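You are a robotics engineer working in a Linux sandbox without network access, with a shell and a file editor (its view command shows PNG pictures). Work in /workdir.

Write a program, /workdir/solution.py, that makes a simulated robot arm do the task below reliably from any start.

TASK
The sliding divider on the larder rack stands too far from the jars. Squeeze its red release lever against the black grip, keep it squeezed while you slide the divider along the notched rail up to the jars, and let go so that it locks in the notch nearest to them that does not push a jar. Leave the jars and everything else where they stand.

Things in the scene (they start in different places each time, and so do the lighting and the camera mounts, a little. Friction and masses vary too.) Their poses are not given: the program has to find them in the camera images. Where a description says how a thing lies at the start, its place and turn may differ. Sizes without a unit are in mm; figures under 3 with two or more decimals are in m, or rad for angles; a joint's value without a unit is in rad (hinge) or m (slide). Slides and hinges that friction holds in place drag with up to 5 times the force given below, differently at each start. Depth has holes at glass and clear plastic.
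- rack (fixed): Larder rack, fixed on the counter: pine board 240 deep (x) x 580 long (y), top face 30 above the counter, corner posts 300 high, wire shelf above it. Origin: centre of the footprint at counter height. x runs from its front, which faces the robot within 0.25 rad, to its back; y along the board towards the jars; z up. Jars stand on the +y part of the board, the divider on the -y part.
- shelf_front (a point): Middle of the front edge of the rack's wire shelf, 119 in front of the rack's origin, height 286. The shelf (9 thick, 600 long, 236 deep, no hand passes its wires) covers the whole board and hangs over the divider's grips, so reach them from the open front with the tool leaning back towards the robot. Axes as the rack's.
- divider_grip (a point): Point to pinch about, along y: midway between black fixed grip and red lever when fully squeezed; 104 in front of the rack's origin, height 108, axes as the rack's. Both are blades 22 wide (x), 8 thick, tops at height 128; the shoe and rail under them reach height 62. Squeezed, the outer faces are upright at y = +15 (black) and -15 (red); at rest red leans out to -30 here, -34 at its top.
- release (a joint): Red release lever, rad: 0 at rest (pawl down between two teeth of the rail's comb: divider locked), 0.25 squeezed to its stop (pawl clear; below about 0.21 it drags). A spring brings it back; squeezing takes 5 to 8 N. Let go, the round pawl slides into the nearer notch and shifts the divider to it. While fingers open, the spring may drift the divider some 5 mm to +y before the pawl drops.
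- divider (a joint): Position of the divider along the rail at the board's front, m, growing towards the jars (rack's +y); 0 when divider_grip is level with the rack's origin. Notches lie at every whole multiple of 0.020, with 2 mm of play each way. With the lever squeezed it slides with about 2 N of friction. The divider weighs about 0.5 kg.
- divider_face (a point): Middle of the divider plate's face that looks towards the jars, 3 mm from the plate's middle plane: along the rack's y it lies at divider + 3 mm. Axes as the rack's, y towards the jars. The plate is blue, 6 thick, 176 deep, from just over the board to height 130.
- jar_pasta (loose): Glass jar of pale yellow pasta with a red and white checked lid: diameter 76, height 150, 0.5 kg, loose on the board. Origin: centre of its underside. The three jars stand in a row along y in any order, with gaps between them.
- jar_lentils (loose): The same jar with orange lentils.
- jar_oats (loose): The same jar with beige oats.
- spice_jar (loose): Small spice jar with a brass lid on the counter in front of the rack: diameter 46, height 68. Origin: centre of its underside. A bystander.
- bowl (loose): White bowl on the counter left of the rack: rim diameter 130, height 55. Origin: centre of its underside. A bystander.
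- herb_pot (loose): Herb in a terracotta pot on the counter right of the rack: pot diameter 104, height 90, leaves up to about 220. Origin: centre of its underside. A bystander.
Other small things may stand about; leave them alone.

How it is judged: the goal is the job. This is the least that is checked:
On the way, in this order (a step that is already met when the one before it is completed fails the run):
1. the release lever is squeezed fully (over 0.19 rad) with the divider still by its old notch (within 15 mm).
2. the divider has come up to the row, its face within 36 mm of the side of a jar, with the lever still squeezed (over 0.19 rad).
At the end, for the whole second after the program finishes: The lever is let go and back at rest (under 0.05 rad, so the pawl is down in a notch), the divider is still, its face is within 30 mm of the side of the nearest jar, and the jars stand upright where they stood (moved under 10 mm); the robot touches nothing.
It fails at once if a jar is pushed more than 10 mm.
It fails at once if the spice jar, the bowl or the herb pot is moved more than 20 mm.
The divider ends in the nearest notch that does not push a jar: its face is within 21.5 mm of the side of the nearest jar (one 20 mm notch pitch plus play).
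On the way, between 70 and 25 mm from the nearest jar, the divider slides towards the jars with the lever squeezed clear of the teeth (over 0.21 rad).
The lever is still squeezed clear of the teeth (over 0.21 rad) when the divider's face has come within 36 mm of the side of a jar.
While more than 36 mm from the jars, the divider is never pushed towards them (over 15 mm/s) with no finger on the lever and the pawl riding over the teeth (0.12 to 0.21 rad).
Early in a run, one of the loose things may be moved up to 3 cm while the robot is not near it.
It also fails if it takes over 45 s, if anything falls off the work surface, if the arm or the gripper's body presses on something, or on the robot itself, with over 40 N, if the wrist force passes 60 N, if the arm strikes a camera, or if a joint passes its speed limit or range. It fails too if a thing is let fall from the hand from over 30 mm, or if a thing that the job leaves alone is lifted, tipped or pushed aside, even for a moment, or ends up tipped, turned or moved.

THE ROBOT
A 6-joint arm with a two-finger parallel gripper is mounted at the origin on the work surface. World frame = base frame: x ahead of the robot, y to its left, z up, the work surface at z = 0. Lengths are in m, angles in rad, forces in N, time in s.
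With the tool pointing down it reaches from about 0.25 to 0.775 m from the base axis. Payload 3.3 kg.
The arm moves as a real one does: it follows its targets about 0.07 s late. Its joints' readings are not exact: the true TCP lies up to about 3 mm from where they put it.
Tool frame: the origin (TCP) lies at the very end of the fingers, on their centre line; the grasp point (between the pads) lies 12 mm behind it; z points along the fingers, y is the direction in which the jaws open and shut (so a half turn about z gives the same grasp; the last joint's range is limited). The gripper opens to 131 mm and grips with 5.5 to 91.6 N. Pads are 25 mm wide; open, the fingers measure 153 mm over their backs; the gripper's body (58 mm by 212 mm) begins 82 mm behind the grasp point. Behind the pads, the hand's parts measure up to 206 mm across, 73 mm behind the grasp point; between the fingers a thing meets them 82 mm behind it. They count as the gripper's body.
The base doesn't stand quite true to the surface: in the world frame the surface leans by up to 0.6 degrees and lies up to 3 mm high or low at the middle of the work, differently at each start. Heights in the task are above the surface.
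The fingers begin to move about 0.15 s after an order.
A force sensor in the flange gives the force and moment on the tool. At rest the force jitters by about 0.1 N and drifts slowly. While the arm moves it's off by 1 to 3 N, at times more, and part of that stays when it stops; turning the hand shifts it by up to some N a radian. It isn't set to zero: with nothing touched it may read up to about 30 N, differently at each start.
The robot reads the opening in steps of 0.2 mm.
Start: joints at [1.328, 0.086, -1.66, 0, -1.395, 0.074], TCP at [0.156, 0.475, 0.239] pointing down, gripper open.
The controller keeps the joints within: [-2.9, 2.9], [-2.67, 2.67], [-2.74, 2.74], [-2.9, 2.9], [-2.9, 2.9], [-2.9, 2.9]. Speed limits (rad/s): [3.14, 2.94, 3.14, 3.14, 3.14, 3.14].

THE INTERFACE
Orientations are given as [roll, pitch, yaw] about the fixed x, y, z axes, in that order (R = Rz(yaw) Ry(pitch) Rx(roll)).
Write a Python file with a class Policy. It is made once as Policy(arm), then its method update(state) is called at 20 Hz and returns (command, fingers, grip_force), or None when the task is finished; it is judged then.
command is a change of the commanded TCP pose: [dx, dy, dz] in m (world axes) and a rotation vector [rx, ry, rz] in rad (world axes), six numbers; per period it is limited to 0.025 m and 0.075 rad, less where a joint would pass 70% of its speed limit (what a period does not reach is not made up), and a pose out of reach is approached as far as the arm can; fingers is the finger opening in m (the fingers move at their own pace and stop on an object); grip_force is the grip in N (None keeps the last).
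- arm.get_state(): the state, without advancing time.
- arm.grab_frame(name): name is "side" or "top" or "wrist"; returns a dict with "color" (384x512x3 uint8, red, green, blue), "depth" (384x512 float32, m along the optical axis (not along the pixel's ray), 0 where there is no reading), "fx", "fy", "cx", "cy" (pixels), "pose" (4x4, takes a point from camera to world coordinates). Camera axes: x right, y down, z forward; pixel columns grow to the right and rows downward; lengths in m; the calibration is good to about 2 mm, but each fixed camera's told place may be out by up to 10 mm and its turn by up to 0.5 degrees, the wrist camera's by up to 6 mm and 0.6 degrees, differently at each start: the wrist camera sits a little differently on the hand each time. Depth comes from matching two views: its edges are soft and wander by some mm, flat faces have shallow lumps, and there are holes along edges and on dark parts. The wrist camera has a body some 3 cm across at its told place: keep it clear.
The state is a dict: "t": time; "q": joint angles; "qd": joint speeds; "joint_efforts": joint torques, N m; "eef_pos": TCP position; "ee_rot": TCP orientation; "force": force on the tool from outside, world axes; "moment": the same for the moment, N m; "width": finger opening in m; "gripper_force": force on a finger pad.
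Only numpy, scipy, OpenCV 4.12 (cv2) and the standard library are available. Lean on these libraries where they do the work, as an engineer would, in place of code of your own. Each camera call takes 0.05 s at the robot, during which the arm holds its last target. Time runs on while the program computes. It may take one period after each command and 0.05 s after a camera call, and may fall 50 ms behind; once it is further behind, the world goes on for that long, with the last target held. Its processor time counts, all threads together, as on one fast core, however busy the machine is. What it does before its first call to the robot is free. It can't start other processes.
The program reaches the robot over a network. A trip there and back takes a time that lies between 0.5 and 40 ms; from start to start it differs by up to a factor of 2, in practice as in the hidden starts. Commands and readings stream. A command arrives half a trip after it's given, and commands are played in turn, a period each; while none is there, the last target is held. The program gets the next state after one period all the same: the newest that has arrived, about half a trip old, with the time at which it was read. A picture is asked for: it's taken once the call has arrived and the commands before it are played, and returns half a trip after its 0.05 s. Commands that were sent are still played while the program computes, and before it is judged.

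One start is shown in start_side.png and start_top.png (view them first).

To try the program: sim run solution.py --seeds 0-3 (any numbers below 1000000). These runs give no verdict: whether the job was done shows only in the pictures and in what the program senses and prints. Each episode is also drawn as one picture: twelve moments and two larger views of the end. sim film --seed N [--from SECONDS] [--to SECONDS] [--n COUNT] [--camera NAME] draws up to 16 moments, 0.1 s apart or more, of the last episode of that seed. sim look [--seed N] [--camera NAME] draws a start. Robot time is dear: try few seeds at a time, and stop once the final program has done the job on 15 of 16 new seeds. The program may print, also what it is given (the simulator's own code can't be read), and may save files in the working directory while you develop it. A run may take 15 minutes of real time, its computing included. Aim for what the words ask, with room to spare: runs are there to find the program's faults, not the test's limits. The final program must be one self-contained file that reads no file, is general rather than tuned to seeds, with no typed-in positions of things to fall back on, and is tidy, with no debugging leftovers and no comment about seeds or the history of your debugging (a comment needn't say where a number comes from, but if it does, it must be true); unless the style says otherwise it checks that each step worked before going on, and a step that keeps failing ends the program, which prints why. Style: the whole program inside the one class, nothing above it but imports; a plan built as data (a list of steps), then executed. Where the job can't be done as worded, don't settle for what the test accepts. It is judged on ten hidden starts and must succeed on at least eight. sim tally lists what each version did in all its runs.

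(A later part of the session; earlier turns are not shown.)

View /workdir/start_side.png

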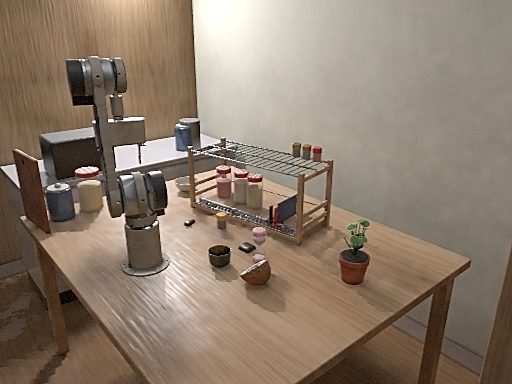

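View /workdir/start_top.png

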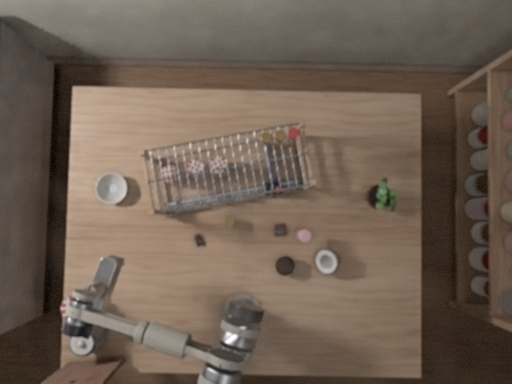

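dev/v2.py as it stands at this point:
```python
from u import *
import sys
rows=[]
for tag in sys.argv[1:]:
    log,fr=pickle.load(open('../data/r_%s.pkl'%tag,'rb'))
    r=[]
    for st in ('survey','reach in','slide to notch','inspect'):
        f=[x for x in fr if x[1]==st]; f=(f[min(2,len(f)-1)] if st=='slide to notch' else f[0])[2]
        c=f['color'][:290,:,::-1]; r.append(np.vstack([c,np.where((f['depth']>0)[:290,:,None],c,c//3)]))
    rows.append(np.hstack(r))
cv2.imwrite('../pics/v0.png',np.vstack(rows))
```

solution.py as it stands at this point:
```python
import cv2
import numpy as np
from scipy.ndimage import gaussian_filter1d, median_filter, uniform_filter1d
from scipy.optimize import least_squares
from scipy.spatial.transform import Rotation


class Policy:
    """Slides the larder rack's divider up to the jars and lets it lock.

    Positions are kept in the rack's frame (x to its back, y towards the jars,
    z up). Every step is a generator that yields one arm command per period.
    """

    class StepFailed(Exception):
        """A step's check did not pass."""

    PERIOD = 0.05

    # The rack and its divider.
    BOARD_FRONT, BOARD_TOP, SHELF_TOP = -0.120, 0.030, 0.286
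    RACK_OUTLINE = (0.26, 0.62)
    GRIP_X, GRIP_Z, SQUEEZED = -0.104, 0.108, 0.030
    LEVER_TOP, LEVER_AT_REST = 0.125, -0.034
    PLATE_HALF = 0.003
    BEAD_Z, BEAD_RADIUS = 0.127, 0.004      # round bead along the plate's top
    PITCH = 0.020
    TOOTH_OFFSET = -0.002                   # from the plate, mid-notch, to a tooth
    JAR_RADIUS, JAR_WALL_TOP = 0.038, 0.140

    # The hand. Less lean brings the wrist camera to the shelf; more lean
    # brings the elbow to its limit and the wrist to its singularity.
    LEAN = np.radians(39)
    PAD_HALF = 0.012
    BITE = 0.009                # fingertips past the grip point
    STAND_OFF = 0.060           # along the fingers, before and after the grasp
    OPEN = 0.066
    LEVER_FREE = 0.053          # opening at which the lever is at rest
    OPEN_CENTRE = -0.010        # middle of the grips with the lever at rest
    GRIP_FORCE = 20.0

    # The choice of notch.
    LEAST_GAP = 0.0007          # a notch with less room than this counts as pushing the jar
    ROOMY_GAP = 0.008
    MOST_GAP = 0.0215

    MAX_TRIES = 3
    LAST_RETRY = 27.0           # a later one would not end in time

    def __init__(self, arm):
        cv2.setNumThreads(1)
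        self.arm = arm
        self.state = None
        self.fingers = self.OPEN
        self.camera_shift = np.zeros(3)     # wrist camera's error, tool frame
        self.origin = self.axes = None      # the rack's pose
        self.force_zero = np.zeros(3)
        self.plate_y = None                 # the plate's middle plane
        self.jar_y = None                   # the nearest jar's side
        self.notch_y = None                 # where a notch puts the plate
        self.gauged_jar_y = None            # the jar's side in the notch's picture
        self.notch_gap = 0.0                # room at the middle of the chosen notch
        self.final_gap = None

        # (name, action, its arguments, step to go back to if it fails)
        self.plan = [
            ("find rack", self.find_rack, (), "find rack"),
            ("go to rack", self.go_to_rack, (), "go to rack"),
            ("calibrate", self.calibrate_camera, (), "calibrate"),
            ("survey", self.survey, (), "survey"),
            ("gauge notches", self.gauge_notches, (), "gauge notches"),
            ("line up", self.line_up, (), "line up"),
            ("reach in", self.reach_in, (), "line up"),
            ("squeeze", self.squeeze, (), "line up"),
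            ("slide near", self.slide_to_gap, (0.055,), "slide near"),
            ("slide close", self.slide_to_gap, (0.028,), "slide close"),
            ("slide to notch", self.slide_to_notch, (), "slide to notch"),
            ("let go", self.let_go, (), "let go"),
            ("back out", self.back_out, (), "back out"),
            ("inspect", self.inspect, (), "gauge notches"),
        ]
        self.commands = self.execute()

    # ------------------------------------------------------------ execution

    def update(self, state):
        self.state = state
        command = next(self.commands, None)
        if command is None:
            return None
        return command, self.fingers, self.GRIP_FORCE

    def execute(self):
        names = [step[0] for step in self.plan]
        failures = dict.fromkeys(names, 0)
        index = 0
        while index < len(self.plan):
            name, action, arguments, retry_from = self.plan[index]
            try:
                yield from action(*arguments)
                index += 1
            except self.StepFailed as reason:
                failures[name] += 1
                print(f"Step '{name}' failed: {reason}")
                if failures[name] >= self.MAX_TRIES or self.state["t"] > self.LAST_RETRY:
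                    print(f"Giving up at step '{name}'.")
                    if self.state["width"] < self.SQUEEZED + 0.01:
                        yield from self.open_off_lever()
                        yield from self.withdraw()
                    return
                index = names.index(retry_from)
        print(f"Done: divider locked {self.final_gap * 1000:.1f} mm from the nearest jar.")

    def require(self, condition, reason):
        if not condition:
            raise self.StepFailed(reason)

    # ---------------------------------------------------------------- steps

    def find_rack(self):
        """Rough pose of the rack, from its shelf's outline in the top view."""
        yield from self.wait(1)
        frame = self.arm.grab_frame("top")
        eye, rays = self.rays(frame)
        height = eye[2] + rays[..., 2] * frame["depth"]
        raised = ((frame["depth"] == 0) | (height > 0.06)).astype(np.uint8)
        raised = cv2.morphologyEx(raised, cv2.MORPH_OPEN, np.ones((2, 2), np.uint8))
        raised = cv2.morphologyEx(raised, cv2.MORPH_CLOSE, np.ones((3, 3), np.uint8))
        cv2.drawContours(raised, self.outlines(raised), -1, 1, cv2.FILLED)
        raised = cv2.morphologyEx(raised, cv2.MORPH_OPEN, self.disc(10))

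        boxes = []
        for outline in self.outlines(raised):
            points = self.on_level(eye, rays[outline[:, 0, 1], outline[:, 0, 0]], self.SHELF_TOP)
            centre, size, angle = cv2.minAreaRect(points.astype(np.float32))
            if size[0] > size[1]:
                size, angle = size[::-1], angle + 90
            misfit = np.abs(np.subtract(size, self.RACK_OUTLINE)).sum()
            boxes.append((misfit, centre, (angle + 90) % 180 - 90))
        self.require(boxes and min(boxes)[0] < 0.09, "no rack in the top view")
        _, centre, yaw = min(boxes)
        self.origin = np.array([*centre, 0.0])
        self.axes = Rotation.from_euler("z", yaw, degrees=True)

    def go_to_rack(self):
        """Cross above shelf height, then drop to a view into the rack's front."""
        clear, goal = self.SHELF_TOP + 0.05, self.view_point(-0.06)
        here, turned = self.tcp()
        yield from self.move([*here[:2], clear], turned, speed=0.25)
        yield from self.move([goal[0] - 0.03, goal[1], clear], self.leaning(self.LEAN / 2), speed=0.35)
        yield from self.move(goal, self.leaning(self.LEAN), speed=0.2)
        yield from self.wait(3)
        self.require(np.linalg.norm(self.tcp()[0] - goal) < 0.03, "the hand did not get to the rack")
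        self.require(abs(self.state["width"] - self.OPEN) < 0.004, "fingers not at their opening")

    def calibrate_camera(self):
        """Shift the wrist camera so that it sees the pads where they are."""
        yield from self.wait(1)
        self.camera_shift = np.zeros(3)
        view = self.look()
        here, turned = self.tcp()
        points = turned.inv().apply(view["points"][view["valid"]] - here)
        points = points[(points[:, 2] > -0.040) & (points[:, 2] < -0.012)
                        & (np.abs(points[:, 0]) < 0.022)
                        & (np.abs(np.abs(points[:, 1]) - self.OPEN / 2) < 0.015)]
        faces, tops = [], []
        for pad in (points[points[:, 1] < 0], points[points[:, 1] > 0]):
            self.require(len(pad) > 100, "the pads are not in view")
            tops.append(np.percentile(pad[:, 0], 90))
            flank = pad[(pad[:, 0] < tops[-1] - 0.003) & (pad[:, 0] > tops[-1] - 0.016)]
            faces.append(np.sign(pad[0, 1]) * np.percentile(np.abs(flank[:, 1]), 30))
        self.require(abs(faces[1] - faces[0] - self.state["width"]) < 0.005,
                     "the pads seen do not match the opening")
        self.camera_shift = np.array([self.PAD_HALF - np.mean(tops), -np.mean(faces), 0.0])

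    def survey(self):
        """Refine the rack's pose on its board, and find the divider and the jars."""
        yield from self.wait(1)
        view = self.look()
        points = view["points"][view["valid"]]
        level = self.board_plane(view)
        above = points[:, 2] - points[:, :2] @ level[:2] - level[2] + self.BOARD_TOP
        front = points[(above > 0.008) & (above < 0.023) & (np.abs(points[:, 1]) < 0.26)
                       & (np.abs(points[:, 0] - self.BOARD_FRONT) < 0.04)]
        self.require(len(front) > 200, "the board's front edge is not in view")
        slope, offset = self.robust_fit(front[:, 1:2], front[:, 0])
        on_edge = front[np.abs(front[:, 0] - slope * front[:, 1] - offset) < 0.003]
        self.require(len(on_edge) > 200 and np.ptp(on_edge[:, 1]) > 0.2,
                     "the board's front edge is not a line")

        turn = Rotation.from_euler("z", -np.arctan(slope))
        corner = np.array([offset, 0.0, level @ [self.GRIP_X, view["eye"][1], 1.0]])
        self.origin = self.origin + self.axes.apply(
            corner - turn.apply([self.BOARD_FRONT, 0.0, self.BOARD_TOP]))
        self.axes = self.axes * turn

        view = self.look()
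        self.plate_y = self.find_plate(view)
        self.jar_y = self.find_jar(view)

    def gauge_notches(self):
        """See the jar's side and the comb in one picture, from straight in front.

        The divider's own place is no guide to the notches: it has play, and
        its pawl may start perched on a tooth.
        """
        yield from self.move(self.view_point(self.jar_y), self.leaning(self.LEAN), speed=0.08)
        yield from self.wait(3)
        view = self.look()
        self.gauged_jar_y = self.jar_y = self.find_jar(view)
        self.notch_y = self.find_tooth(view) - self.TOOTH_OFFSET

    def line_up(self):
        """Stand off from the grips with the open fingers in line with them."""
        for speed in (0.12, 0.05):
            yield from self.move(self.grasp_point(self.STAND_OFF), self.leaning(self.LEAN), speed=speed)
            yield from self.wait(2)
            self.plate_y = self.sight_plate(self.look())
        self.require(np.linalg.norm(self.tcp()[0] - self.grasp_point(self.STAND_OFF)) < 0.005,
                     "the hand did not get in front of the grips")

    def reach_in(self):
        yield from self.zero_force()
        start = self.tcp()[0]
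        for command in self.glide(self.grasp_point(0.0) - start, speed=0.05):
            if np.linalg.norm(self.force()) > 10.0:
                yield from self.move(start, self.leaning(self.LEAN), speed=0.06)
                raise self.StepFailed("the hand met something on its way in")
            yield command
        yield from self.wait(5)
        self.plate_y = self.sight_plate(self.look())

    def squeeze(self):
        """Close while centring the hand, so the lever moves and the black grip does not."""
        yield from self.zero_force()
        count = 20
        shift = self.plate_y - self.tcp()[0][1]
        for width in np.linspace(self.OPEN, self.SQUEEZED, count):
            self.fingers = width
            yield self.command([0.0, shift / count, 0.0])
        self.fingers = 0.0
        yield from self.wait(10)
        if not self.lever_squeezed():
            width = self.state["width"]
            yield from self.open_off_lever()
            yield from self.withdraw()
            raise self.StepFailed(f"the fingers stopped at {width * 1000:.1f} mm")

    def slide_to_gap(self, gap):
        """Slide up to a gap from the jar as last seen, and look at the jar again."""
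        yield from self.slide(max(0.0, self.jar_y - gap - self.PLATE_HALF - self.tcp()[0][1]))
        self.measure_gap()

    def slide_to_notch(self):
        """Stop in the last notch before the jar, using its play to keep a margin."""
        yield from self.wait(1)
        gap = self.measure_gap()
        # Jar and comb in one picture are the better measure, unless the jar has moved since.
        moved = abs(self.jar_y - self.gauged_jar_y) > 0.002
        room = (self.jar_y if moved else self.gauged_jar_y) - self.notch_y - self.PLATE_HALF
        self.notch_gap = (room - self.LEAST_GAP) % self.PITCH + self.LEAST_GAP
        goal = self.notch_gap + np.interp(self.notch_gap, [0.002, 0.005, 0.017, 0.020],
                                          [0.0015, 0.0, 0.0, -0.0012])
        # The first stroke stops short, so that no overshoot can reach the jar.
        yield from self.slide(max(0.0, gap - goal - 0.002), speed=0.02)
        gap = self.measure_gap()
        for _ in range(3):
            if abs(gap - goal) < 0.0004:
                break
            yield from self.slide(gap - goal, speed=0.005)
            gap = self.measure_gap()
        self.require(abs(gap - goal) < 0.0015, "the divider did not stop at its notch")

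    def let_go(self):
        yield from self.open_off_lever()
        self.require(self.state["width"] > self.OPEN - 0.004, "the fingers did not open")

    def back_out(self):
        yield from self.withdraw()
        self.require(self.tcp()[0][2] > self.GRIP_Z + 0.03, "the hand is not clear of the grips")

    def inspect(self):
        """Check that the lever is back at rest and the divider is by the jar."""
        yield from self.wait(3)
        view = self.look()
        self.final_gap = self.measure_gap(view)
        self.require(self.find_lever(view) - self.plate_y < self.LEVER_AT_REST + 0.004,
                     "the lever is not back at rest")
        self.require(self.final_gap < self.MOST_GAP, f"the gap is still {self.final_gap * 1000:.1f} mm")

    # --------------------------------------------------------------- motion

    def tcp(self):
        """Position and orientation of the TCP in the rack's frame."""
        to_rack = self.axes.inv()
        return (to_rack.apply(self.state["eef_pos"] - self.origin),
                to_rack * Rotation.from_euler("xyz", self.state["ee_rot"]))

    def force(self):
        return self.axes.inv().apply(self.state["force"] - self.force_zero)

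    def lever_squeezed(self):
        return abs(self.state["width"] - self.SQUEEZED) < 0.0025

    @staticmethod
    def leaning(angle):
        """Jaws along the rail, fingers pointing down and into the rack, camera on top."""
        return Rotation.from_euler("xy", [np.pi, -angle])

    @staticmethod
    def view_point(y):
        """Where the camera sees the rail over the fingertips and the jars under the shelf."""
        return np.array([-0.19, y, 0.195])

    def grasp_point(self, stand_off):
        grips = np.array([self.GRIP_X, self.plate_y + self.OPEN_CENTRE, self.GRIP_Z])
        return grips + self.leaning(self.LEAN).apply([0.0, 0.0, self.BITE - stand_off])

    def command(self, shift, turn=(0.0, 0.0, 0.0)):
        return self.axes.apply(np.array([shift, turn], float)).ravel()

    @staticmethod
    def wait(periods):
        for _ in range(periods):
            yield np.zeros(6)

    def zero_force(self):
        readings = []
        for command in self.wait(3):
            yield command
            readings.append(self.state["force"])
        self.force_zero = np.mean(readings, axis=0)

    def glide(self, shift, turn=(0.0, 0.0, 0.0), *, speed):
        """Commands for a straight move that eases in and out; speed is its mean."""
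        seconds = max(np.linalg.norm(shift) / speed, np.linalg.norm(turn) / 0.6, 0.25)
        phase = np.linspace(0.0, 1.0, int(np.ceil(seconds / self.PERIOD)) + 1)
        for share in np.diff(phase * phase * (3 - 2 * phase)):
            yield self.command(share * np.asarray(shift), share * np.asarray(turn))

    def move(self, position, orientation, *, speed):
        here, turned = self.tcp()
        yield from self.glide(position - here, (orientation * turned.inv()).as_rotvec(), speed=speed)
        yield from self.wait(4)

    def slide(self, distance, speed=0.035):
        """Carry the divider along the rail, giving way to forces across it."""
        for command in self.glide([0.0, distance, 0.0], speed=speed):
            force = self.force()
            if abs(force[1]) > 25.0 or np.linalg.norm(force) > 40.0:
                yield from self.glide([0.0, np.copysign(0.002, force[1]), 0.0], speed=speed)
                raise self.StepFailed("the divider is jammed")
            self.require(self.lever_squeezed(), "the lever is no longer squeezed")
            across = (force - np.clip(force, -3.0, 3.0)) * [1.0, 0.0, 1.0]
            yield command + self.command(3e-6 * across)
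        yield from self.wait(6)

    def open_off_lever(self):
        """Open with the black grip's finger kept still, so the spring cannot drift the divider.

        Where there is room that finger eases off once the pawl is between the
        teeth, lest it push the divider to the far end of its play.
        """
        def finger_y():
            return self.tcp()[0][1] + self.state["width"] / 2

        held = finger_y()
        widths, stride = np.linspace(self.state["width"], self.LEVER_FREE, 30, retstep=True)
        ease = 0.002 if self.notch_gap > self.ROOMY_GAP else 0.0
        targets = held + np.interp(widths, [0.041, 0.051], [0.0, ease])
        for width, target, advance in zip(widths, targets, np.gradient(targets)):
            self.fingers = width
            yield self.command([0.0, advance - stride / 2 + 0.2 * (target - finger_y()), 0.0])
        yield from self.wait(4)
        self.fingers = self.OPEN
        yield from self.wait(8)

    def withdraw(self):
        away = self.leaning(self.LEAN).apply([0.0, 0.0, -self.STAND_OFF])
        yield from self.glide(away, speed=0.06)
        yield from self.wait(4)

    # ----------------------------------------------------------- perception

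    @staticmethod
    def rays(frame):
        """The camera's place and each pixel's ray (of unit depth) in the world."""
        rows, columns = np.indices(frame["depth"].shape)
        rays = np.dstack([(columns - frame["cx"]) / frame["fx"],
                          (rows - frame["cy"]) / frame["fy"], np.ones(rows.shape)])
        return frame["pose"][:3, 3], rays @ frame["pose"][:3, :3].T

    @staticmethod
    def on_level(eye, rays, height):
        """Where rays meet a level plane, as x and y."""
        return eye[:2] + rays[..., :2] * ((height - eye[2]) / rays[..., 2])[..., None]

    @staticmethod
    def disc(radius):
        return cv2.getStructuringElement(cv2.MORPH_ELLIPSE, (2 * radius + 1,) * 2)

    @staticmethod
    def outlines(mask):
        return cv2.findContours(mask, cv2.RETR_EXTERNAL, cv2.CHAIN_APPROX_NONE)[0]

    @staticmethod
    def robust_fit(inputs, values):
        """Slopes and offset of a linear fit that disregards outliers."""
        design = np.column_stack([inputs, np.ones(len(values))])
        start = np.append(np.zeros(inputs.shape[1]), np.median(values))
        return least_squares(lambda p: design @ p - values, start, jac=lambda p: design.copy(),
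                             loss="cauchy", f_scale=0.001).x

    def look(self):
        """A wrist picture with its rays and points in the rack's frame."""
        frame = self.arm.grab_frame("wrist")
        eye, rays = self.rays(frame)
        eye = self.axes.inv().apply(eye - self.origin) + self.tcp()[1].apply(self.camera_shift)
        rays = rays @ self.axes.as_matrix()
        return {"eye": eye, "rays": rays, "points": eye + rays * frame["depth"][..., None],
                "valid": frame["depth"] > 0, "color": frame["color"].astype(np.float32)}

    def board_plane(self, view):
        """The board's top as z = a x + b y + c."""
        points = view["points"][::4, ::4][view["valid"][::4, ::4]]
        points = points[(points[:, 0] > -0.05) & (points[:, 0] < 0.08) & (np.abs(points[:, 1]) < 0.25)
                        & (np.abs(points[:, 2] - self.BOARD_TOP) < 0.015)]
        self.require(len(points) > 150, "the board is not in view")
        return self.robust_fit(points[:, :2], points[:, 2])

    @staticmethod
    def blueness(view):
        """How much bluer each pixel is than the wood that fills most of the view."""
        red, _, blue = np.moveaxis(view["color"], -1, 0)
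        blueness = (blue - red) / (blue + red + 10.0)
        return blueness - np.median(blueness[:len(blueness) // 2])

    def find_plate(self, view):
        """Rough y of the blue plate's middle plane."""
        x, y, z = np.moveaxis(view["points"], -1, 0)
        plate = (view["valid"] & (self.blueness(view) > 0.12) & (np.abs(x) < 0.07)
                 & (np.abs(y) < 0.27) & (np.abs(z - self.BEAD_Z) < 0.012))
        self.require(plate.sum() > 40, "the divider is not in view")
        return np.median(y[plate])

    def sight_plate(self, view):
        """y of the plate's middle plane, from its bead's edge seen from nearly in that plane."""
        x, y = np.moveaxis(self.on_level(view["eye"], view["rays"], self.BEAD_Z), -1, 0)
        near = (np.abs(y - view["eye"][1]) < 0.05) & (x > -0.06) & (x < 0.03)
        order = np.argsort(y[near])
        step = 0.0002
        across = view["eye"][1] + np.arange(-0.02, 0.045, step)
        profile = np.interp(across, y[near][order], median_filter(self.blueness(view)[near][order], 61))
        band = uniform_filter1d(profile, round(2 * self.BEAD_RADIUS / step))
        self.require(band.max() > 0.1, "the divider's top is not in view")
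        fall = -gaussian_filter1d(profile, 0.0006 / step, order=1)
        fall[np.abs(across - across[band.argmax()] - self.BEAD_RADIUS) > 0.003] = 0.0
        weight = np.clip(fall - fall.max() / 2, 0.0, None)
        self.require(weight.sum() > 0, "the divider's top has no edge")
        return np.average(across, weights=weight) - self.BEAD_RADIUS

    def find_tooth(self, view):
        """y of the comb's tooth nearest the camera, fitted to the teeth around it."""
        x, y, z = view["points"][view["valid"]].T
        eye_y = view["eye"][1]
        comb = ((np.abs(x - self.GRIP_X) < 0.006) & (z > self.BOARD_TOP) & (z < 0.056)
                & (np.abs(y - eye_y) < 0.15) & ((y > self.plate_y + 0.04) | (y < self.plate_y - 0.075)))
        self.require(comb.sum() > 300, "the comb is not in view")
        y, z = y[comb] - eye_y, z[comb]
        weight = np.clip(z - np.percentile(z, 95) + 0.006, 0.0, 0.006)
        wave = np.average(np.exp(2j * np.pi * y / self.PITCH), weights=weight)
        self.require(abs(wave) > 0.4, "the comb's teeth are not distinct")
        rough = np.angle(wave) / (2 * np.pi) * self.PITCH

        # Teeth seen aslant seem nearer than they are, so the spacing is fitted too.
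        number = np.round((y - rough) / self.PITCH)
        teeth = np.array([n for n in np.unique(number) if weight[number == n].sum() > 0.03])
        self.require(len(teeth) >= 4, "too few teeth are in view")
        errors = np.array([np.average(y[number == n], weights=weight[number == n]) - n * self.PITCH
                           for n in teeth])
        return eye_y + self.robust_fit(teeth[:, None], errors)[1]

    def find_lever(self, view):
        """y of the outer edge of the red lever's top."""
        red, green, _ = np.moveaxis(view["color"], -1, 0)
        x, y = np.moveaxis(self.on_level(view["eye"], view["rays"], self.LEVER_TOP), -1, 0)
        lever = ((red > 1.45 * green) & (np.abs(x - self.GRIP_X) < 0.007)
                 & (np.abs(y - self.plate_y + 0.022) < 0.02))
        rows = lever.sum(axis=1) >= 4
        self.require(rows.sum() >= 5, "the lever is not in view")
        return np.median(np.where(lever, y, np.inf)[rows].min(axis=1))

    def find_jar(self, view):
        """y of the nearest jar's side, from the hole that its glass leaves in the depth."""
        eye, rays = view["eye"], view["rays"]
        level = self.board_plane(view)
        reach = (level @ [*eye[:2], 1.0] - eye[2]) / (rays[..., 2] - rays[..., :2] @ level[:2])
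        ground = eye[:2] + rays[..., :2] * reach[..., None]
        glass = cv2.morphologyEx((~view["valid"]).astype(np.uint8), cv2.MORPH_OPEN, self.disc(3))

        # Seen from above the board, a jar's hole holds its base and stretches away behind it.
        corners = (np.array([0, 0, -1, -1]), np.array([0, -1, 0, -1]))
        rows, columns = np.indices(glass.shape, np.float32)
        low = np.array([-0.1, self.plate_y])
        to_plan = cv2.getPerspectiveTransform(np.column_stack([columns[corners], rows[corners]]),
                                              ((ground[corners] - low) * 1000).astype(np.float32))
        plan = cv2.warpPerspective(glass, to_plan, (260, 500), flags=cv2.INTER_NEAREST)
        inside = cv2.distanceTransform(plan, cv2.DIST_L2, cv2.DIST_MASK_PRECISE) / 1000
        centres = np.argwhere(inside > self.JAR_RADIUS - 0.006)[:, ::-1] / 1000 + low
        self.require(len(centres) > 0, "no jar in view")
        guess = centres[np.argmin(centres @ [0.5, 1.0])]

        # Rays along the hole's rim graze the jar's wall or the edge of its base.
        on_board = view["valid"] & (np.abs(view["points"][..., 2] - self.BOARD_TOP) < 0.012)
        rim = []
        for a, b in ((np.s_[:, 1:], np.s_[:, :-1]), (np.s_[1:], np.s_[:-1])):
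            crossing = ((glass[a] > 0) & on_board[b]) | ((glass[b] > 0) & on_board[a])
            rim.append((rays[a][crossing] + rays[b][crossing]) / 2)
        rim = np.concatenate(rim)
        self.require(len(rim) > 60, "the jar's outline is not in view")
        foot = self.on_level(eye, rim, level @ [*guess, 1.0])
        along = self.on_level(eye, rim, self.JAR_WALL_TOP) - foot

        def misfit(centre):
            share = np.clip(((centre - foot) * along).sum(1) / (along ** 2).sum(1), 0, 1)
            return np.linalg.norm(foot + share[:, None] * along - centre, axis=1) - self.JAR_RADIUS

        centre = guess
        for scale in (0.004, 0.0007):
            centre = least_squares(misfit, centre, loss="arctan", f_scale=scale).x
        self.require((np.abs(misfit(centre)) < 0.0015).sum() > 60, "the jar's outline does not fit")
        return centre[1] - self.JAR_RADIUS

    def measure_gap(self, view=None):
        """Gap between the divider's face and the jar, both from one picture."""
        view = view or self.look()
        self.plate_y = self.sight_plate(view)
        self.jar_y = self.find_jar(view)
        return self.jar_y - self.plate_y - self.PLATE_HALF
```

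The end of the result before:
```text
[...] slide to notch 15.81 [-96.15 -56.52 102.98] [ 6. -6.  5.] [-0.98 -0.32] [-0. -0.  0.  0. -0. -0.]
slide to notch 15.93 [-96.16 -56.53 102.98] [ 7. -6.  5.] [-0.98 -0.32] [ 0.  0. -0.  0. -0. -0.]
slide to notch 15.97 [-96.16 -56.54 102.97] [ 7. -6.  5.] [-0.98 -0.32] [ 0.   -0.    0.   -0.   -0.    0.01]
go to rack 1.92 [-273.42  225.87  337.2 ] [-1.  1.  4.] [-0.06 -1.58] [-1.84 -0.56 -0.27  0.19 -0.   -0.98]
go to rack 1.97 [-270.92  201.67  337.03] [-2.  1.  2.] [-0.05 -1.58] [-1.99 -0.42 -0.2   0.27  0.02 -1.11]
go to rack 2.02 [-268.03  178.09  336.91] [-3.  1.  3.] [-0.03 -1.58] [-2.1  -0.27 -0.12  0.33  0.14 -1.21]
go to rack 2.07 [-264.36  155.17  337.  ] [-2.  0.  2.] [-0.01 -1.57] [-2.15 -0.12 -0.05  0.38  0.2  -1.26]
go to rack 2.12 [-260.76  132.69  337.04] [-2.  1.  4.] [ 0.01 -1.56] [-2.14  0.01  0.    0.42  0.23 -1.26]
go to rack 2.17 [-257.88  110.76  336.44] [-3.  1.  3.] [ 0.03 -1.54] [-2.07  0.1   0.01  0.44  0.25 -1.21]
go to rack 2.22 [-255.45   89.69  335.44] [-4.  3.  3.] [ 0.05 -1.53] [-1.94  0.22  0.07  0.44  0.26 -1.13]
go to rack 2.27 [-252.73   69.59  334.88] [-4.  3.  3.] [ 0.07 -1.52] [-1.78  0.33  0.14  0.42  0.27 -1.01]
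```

```bash
cd /workdir; sed -i 's/def slide(self, distance, speed=0.035)/def slide(self, distance, speed=0.022)/; s/3e-6 \* across/4.5e-6 * across/; s/speed=0.35)/speed=0.28)/; s/LAST_RETRY = 27.0/LAST_RETRY = 30.0/; s/GRIP_FORCE = 20.0/GRIP_FORCE = 18.0/' solution.py; sim run solution.py --seeds 104-105 | grep -v drawn
```

```text
seed 104: ran (26.17 s)
  peaks (forces smoothed over 0.04 s; joint_speed as a share of its limit): {'wrist_N': 24.5, 'joint_speed': 0.36}
  printed:
    Done: divider locked 10.1 mm from the nearest jar.
seed 105: ran (23.18 s)
  peaks (forces smoothed over 0.04 s; joint_speed as a share of its limit): {'wrist_N': 29.56, 'joint_speed': 0.38}
  printed:
    Done: divider locked 4.6 mm from the nearest jar.
2 run
```

```bash
cd /workdir; sim run solution.py --seeds 200-207 | tee data/f1.txt | grep -vE "drawn|printed"; sim run solution.py --seeds 208-215 | tee data/f2.txt | grep -vE "drawn|printed"; python3 - <<'E'
import re,cv2,numpy as np
fs=re.findall(r'picture: (\S+)',open('data/f1.txt').read()+open('data/f2.txt').read())
ims=[cv2.imread(f) for f in fs];print(ims[0].shape)
w=[im[675:1010,:600] for im in ims]
cv2.imwrite('pics/v0.png',cv2.resize(np.vstack([np.hstack(w[i:i+4]) for i in range(0,16,4)]),None,fx=.85,fy=.85,interpolation=cv2.INTER_AREA))
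E
```

View /workdir/pics/v0.png

```text
seed 200: ran (25.39 s)
  peaks (forces smoothed over 0.04 s; joint_speed as a share of its limit): {'wrist_N': 28.31, 'joint_speed': 0.42}
    Done: divider locked 15.3 mm from the nearest jar.
seed 201: ran (23.47 s)
  peaks (forces smoothed over 0.04 s; joint_speed as a share of its limit): {'wrist_N': 11.85, 'joint_speed': 0.44}
    Done: divider locked 10.4 mm from the nearest jar.
seed 202: ran (23.62 s)
  peaks (forces smoothed over 0.04 s; joint_speed as a share of its limit): {'wrist_N': 12.13, 'joint_speed': 0.43}
    Done: divider locked 7.0 mm from the nearest jar.
seed 203: ran (26.85 s)
  peaks (forces smoothed over 0.04 s; joint_speed as a share of its limit): {'wrist_N': 26.51, 'joint_speed': 0.43}
    Done: divider locked 11.4 mm from the nearest jar.
seed 204: ran (24.16 s)
  peaks (forces smoothed over 0.04 s; joint_speed as a share of its limit): {'wrist_N': 23.98, 'joint_speed': 0.46}
    Done: divider locked 18.8 mm from the nearest jar.
seed 205: ran (26.06 s)
  peaks (forces smoothed over 0.04 s; joint_speed as a share of its limit): {'wrist_N': 25.81, 'joint_speed': 0.45}
    Done: divider locked 11.7 mm from the nearest jar.
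seed 206: ran (22.67 s)
  peaks (forces smoothed over 0.04 s; joint_speed as a share of its limit): {'wrist_N': 13.95, 'joint_speed': 0.44}
    Done: divider locked 13.9 mm from the nearest jar.
seed 207: ran (25.63 s)
  peaks (forces smoothed over 0.04 s; joint_speed as a share of its limit): {'wrist_N': 16.61, 'joint_speed': 0.41}
    Done: divider locked 14.6 mm from the nearest jar.
8 run
seed 208: ran (24.42 s)
  peaks (forces smoothed over 0.04 s; joint_speed as a share of its limit): {'wrist_N': 24.43, 'joint_speed': 0.4}
    Done: divider locked 5.1 mm from the nearest jar.
seed 209: ran (26.02 s)
  peaks (forces smoothed over 0.04 s; joint_speed as a share of its limit): {'wrist_N': 25.66, 'joint_speed': 0.44}
    Done: divider locked 5.5 mm from the nearest jar.
seed 210: ran (25.72 s)
  peaks (forces smoothed over 0.04 s; joint_speed as a share of its limit): {'wrist_N': 10.34, 'joint_speed': 0.48}
    Done: divider locked 11.9 mm from the nearest jar.
seed 211: ran (22.42 s, 0.05 s of it while the program computed)
  peaks (forces smoothed over 0.04 s; joint_speed as a share of its limit): {'wrist_N': 14.23, 'joint_speed': 0.52}
    Done: divider locked 3.9 mm from the nearest jar.
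seed 212: ran (22.52 s)
  peaks (forces smoothed over 0.04 s; joint_speed as a share of its limit): {'wrist_N': 15.81, 'joint_speed': 0.61}
    Done: divider locked 17.5 mm from the nearest jar.
seed 213: ran (24.47 s)
  peaks (forces smoothed over 0.04 s; joint_speed as a share of its limit): {'wrist_N': 23.6, 'joint_speed': 0.38}
    Done: divider locked 7.4 mm from the nearest jar.
seed 214: ran (26.17 s)
  peaks (forces smoothed over 0.04 s; joint_speed as a share of its limit): {'wrist_N': 15.49, 'joint_speed': 0.56}
    Done: divider locked 4.6 mm from the nearest jar.
seed 215: ran (27.37 s)
  peaks (forces smoothed over 0.04 s; joint_speed as a share of its limit): {'wrist_N': 17.83, 'joint_speed': 0.56}
    Done: divider locked 2.9 mm from the nearest jar.
8 run
(1125, 1200, 3)
```

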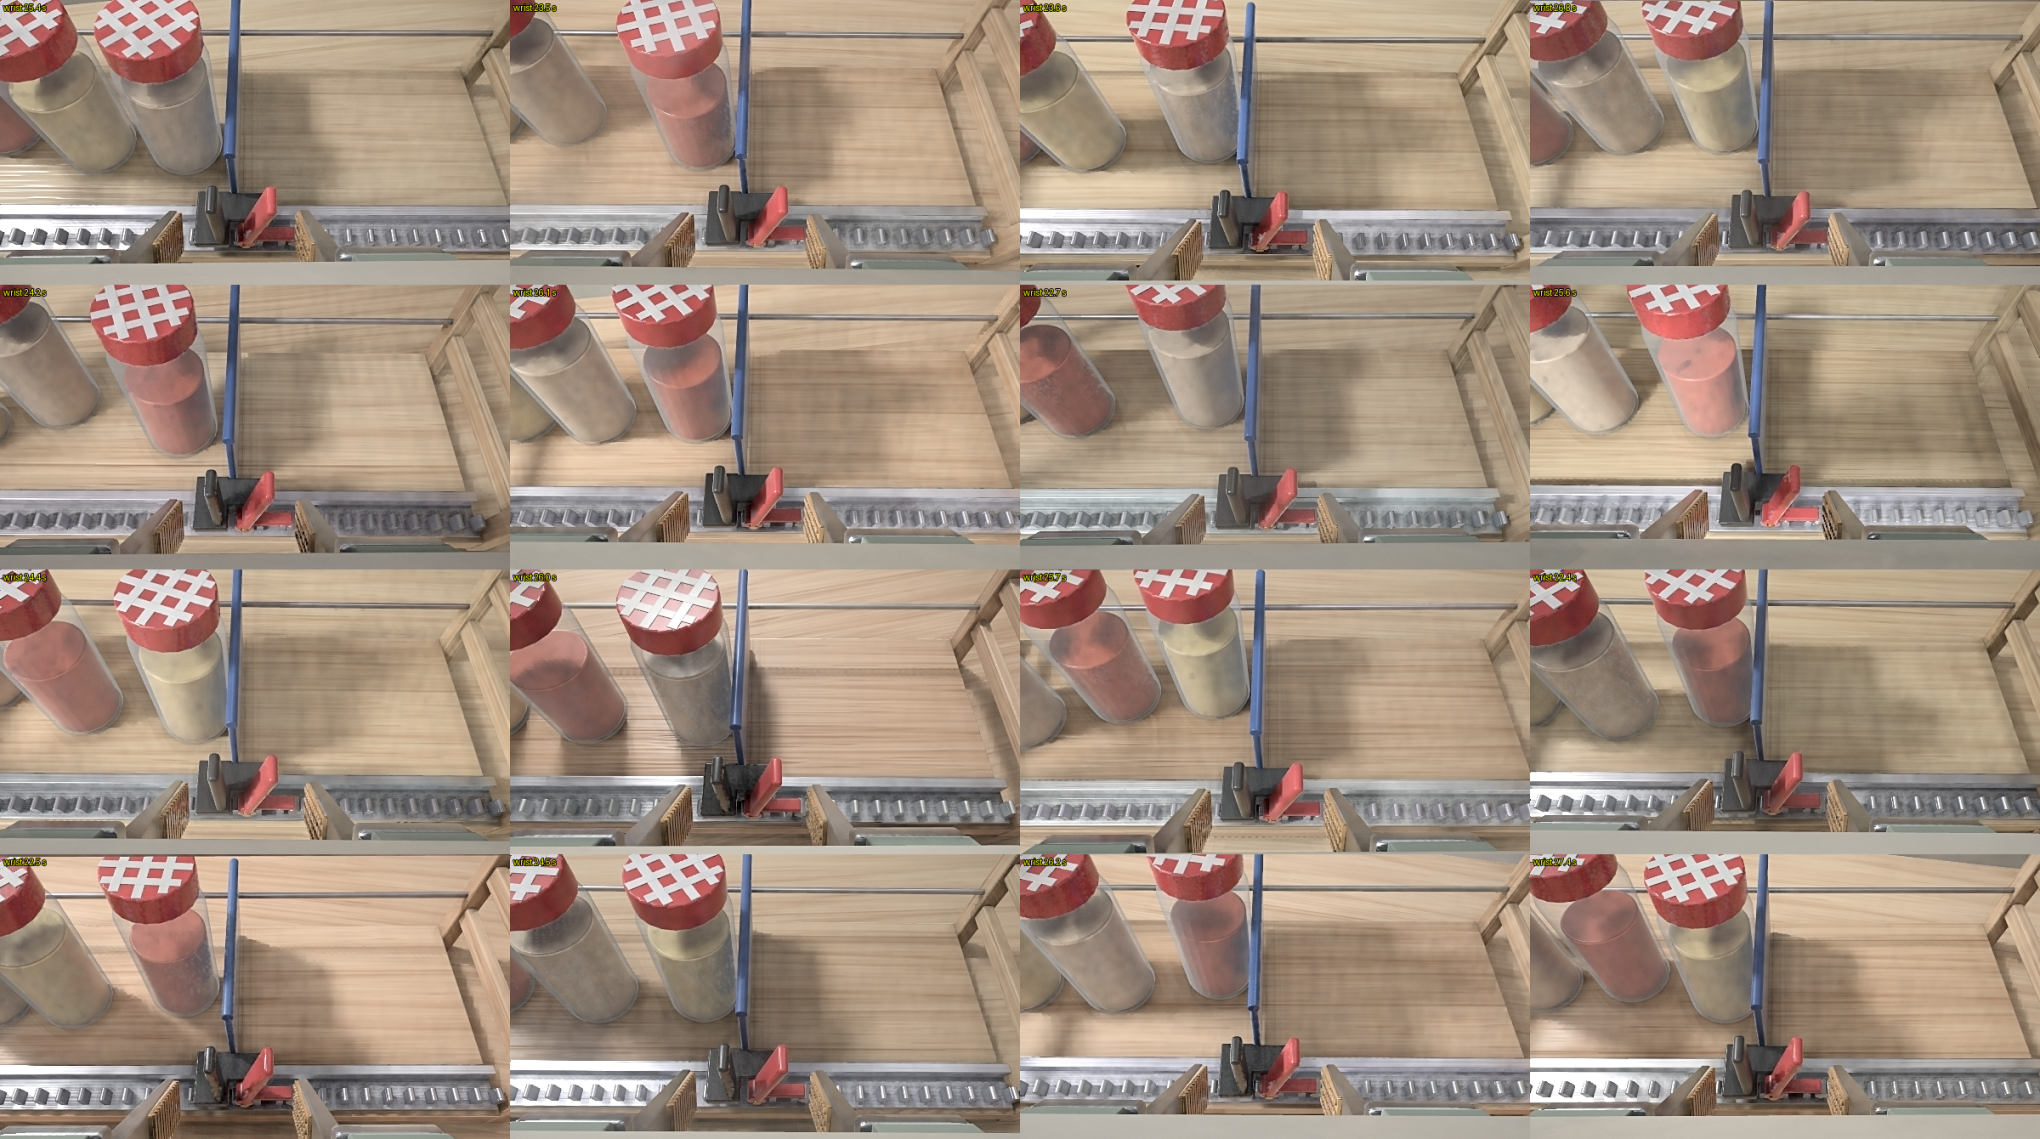

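```bash
cd /workdir; for s in $(seq 200 215); do sim film --seed $s --n 2 --camera top; done > data/ff.txt; python3 - <<'E'
import re,cv2,numpy as np
fs=re.findall(r'picture: (\S+)',open('data/ff.txt').read());ims=[cv2.imread(f) for f in fs];print(len(ims),ims[0].shape)
T=[]
for im in ims:
    h,w=im.shape[:2];w2=w//2 if w<h*3 else w//4
    a,b=im[:,:w2],im[:,w2:2*w2];sl=np.s_[int(h*.22):int(h*.8),int(w2*.12):int(w2*.85)]
    ga,gb=[cv2.cvtColor(x[sl],cv2.COLOR_BGR2GRAY) for x in (a,b)]
    T.append(cv2.resize(np.dstack([gb,gb,ga]),(500,300)))
cv2.imwrite('pics/v0.png',np.vstack([np.hstack(T[i:i+4]) for i in range(0,16,4)]))
E
sim tally | tail -20; sed -n 260,400p solution.py
```

View /workdir/pics/v0.png

```text
16 (450, 1200, 3)
version 1, dev/probe0.py: 4 runs, on seeds 0-3; peak wrist force 0 N, highest fall 0 mm, largest shift of a thing to be left alone 0 mm
version 2, dev/probe1.py: 1 runs, on seeds 0; peak wrist force 1 N, highest fall 0 mm, largest shift of a thing to be left alone 0 mm
version 3, dev/traced.py: 2 runs, on seeds 0-1; peak wrist force 28 N, highest fall 0 mm, largest shift of a thing to be left alone 0 mm
version 4, dev/traced.py: 3 runs, on seeds 1-3; peak wrist force 19 N, highest fall 0 mm, largest shift of a thing to be left alone 0 mm
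version 5, dev/traced.py: 6 runs, on seeds 4-9; peak wrist force 23 N, highest fall 0 mm, largest shift of a thing to be left alone 0 mm
version 6, solution.py: 8 runs, on seeds 100-107; peak wrist force 34 N, highest fall 0 mm, largest shift of a thing to be left alone 0 mm
version 7, dev/traced.py: 2 runs, on seeds 105,107; peak wrist force 33 N, highest fall 0 mm, largest shift of a thing to be left alone 0 mm
version 8, solution.py as it stands: 18 runs, on seeds 104-105,200-215; peak wrist force 30 N, highest fall 0 mm, largest shift of a thing to be left alone 0 mm
        room = (self.jar_y if moved else self.gauged_jar_y) - self.notch_y - self.PLATE_HALF
        self.notch_gap = (room - self.LEAST_GAP) % self.PITCH + self.LEAST_GAP
        goal = self.notch_gap + np.interp(self.notch_gap, [0.002, 0.005, 0.017, 0.020],
                                          [0.0015, 0.0, 0.0, -0.0012])
        # The first stroke stops short, so that no overshoot can reach the jar.
        yield from self.slide(max(0.0, gap - goal - 0.002), speed=0.02)
        gap = self.measure_gap()
        for _ in range(3):
            if abs(gap - goal) < 0.0004:
                break
            yield from self.slide(gap - goal, speed=0.005)
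            gap = self.measure_gap()
        self.require(abs(gap - goal) < 0.0015, "the divider did not stop at its notch")

    def let_go(self):
        yield from self.open_off_lever()
        self.require(self.state["width"] > self.OPEN - 0.004, "the fingers did not open")

    def back_out(self):
        yield from self.withdraw()
        self.require(self.tcp()[0][2] > self.GRIP_Z + 0.03, "the hand is not clear of the grips")

    def inspect(self):
        """Check that the lever is back at rest and the divider is by the jar."""
        yield from self.wait(3)
        view = self.look()
        self.final_gap = self.measure_gap(view)
        self.require(self.find_lever(view) - self.plate_y < self.LEVER_AT_REST + 0.004,
                     "the lever is not back at rest")
        self.require(self.final_gap < self.MOST_GAP, f"the gap is still {self.final_gap * 1000:.1f} mm")

    # --------------------------------------------------------------- motion

    def tcp(self):
        """Position and orientation of the TCP in the rack's frame."""
        to_rack = self.axes.inv()
        return (to_rack.apply(self.state["eef_pos"] - self.origin),
                to_rack * Rotation.from_euler("xyz", self.state["ee_rot"]))

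    def force(self):
        return self.axes.inv().apply(self.state["force"] - self.force_zero)

    def lever_squeezed(self):
        return abs(self.state["width"] - self.SQUEEZED) < 0.0025

    @staticmethod
    def leaning(angle):
        """Jaws along the rail, fingers pointing down and into the rack, camera on top."""
        return Rotation.from_euler("xy", [np.pi, -angle])

    @staticmethod
    def view_point(y):
        """Where the camera sees the rail over the fingertips and the jars under the shelf."""
        return np.array([-0.19, y, 0.195])

    def grasp_point(self, stand_off):
        grips = np.array([self.GRIP_X, self.plate_y + self.OPEN_CENTRE, self.GRIP_Z])
        return grips + self.leaning(self.LEAN).apply([0.0, 0.0, self.BITE - stand_off])

    def command(self, shift, turn=(0.0, 0.0, 0.0)):
        return self.axes.apply(np.array([shift, turn], float)).ravel()

    @staticmethod
    def wait(periods):
        for _ in range(periods):
            yield np.zeros(6)

    def zero_force(self):
        readings = []
        for command in self.wait(3):
            yield command
            readings.append(self.state["force"])
        self.force_zero = np.mean(readings, axis=0)

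    def glide(self, shift, turn=(0.0, 0.0, 0.0), *, speed):
        """Commands for a straight move that eases in and out; speed is its mean."""
        seconds = max(np.linalg.norm(shift) / speed, np.linalg.norm(turn) / 0.6, 0.25)
        phase = np.linspace(0.0, 1.0, int(np.ceil(seconds / self.PERIOD)) + 1)
        for share in np.diff(phase * phase * (3 - 2 * phase)):
            yield self.command(share * np.asarray(shift), share * np.asarray(turn))

    def move(self, position, orientation, *, speed):
        here, turned = self.tcp()
        yield from self.glide(position - here, (orientation * turned.inv()).as_rotvec(), speed=speed)
        yield from self.wait(4)

    def slide(self, distance, speed=0.022):
        """Carry the divider along the rail, giving way to forces across it."""
        for command in self.glide([0.0, distance, 0.0], speed=speed):
            force = self.force()
            if abs(force[1]) > 25.0 or np.linalg.norm(force) > 40.0:
                yield from self.glide([0.0, np.copysign(0.002, force[1]), 0.0], speed=speed)
                raise self.StepFailed("the divider is jammed")
            self.require(self.lever_squeezed(), "the lever is no longer squeezed")
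            across = (force - np.clip(force, -3.0, 3.0)) * [1.0, 0.0, 1.0]
            yield command + self.command(4.5e-6 * across)
        yield from self.wait(6)

    def open_off_lever(self):
        """Open with the black grip's finger kept still, so the spring cannot drift the divider.

        Where there is room that finger eases off once the pawl is between the
        teeth, lest it push the divider to the far end of its play.
        """
        def finger_y():
            return self.tcp()[0][1] + self.state["width"] / 2

        held = finger_y()
        widths, stride = np.linspace(self.state["width"], self.LEVER_FREE, 30, retstep=True)
        ease = 0.002 if self.notch_gap > self.ROOMY_GAP else 0.0
        targets = held + np.interp(widths, [0.041, 0.051], [0.0, ease])
        for width, target, advance in zip(widths, targets, np.gradient(targets)):
            self.fingers = width
            yield self.command([0.0, advance - stride / 2 + 0.2 * (target - finger_y()), 0.0])
        yield from self.wait(4)
        self.fingers = self.OPEN
        yield from self.wait(8)

    def withdraw(self):
        away = self.leaning(self.LEAN).apply([0.0, 0.0, -self.STAND_OFF])
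        yield from self.glide(away, speed=0.06)
        yield from self.wait(4)

    # ----------------------------------------------------------- perception

    @staticmethod
    def rays(frame):
        """The camera's place and each pixel's ray (of unit depth) in the world."""
        rows, columns = np.indices(frame["depth"].shape)
        rays = np.dstack([(columns - frame["cx"]) / frame["fx"],
                          (rows - frame["cy"]) / frame["fy"], np.ones(rows.shape)])
        return frame["pose"][:3, 3], rays @ frame["pose"][:3, :3].T

    @staticmethod
    def on_level(eye, rays, height):
        """Where rays meet a level plane, as x and y."""
        return eye[:2] + rays[..., :2] * ((height - eye[2]) / rays[..., 2])[..., None]

    @staticmethod
    def disc(radius):
        return cv2.getStructuringElement(cv2.MORPH_ELLIPSE, (2 * radius + 1,) * 2)
```

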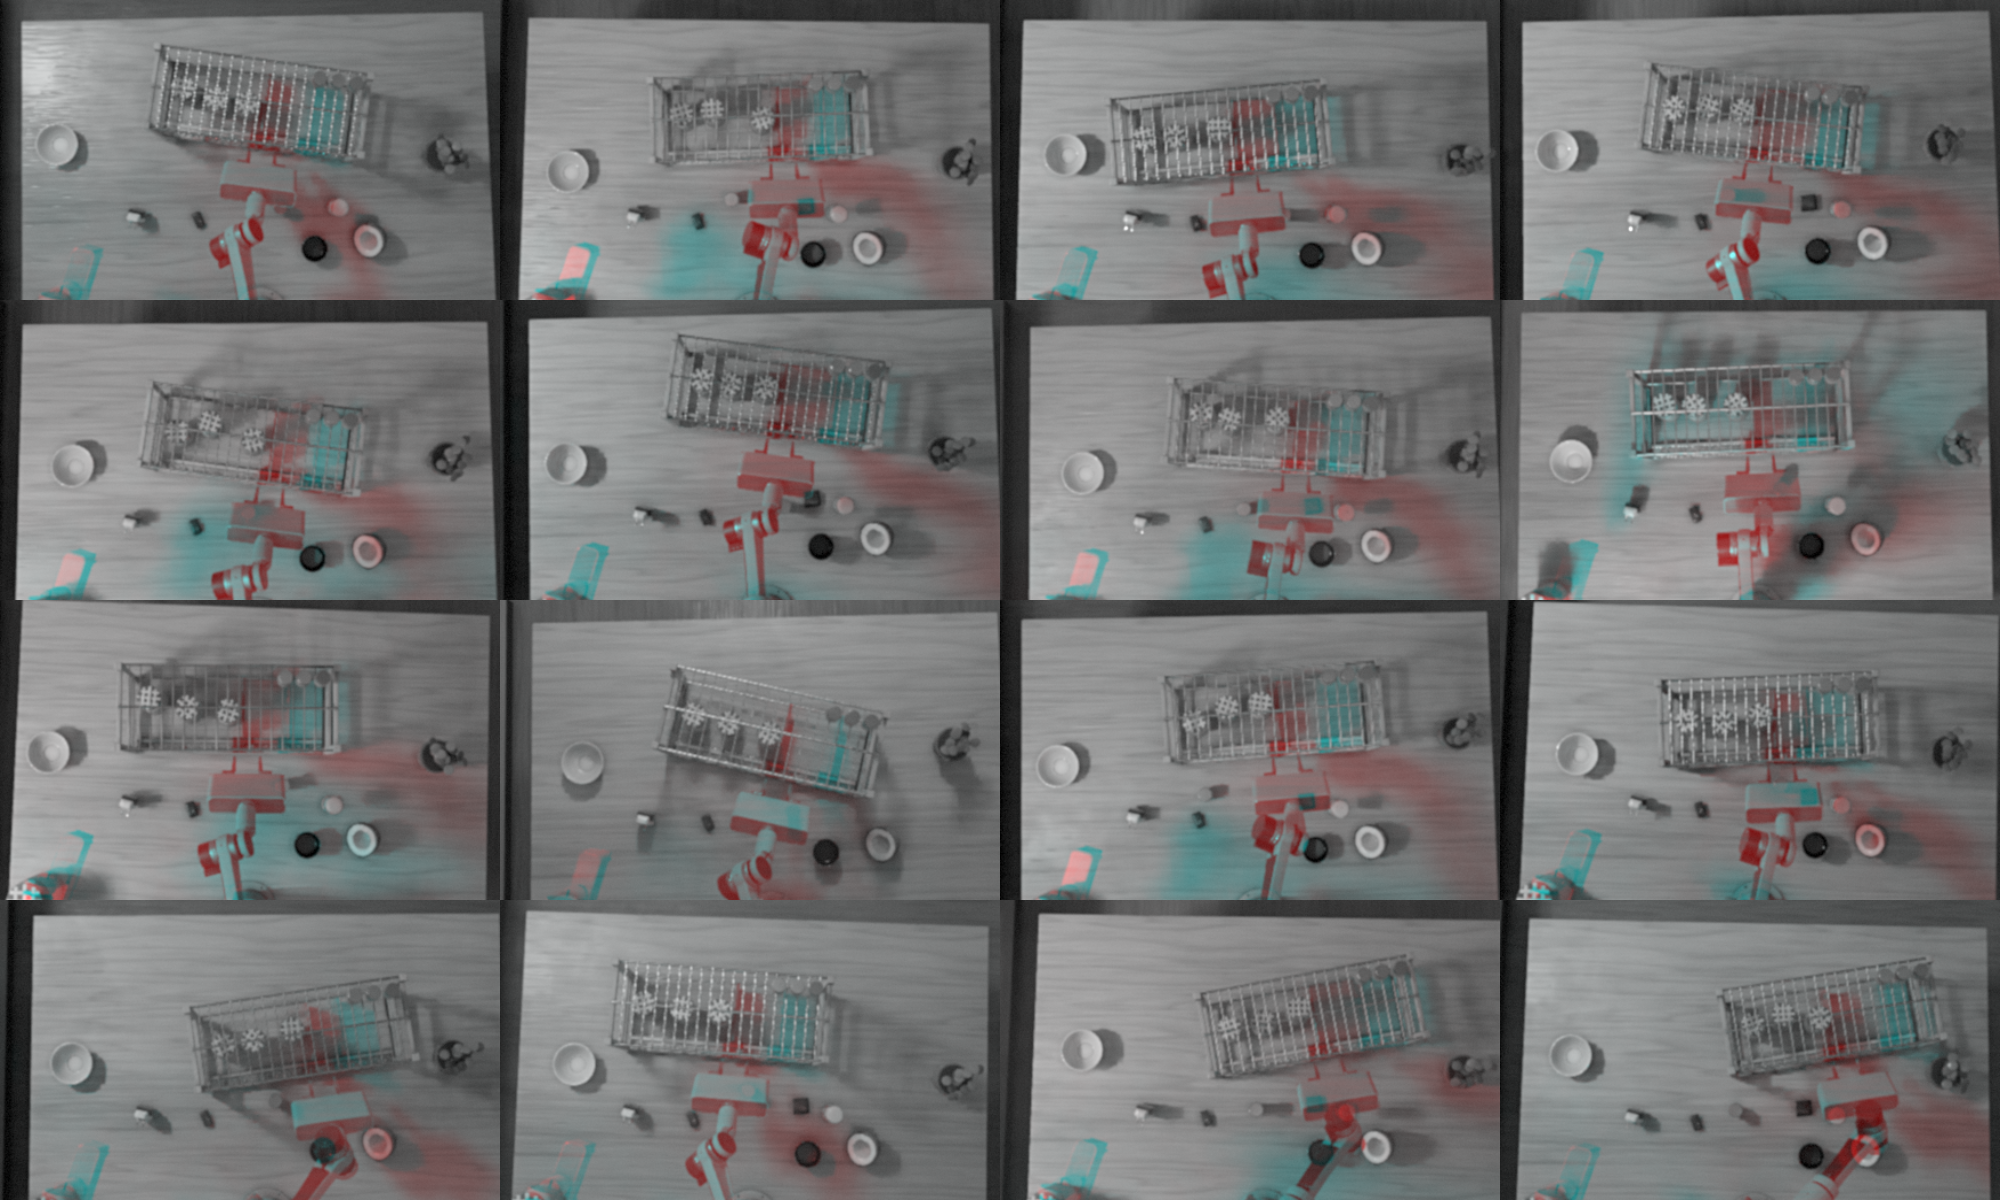

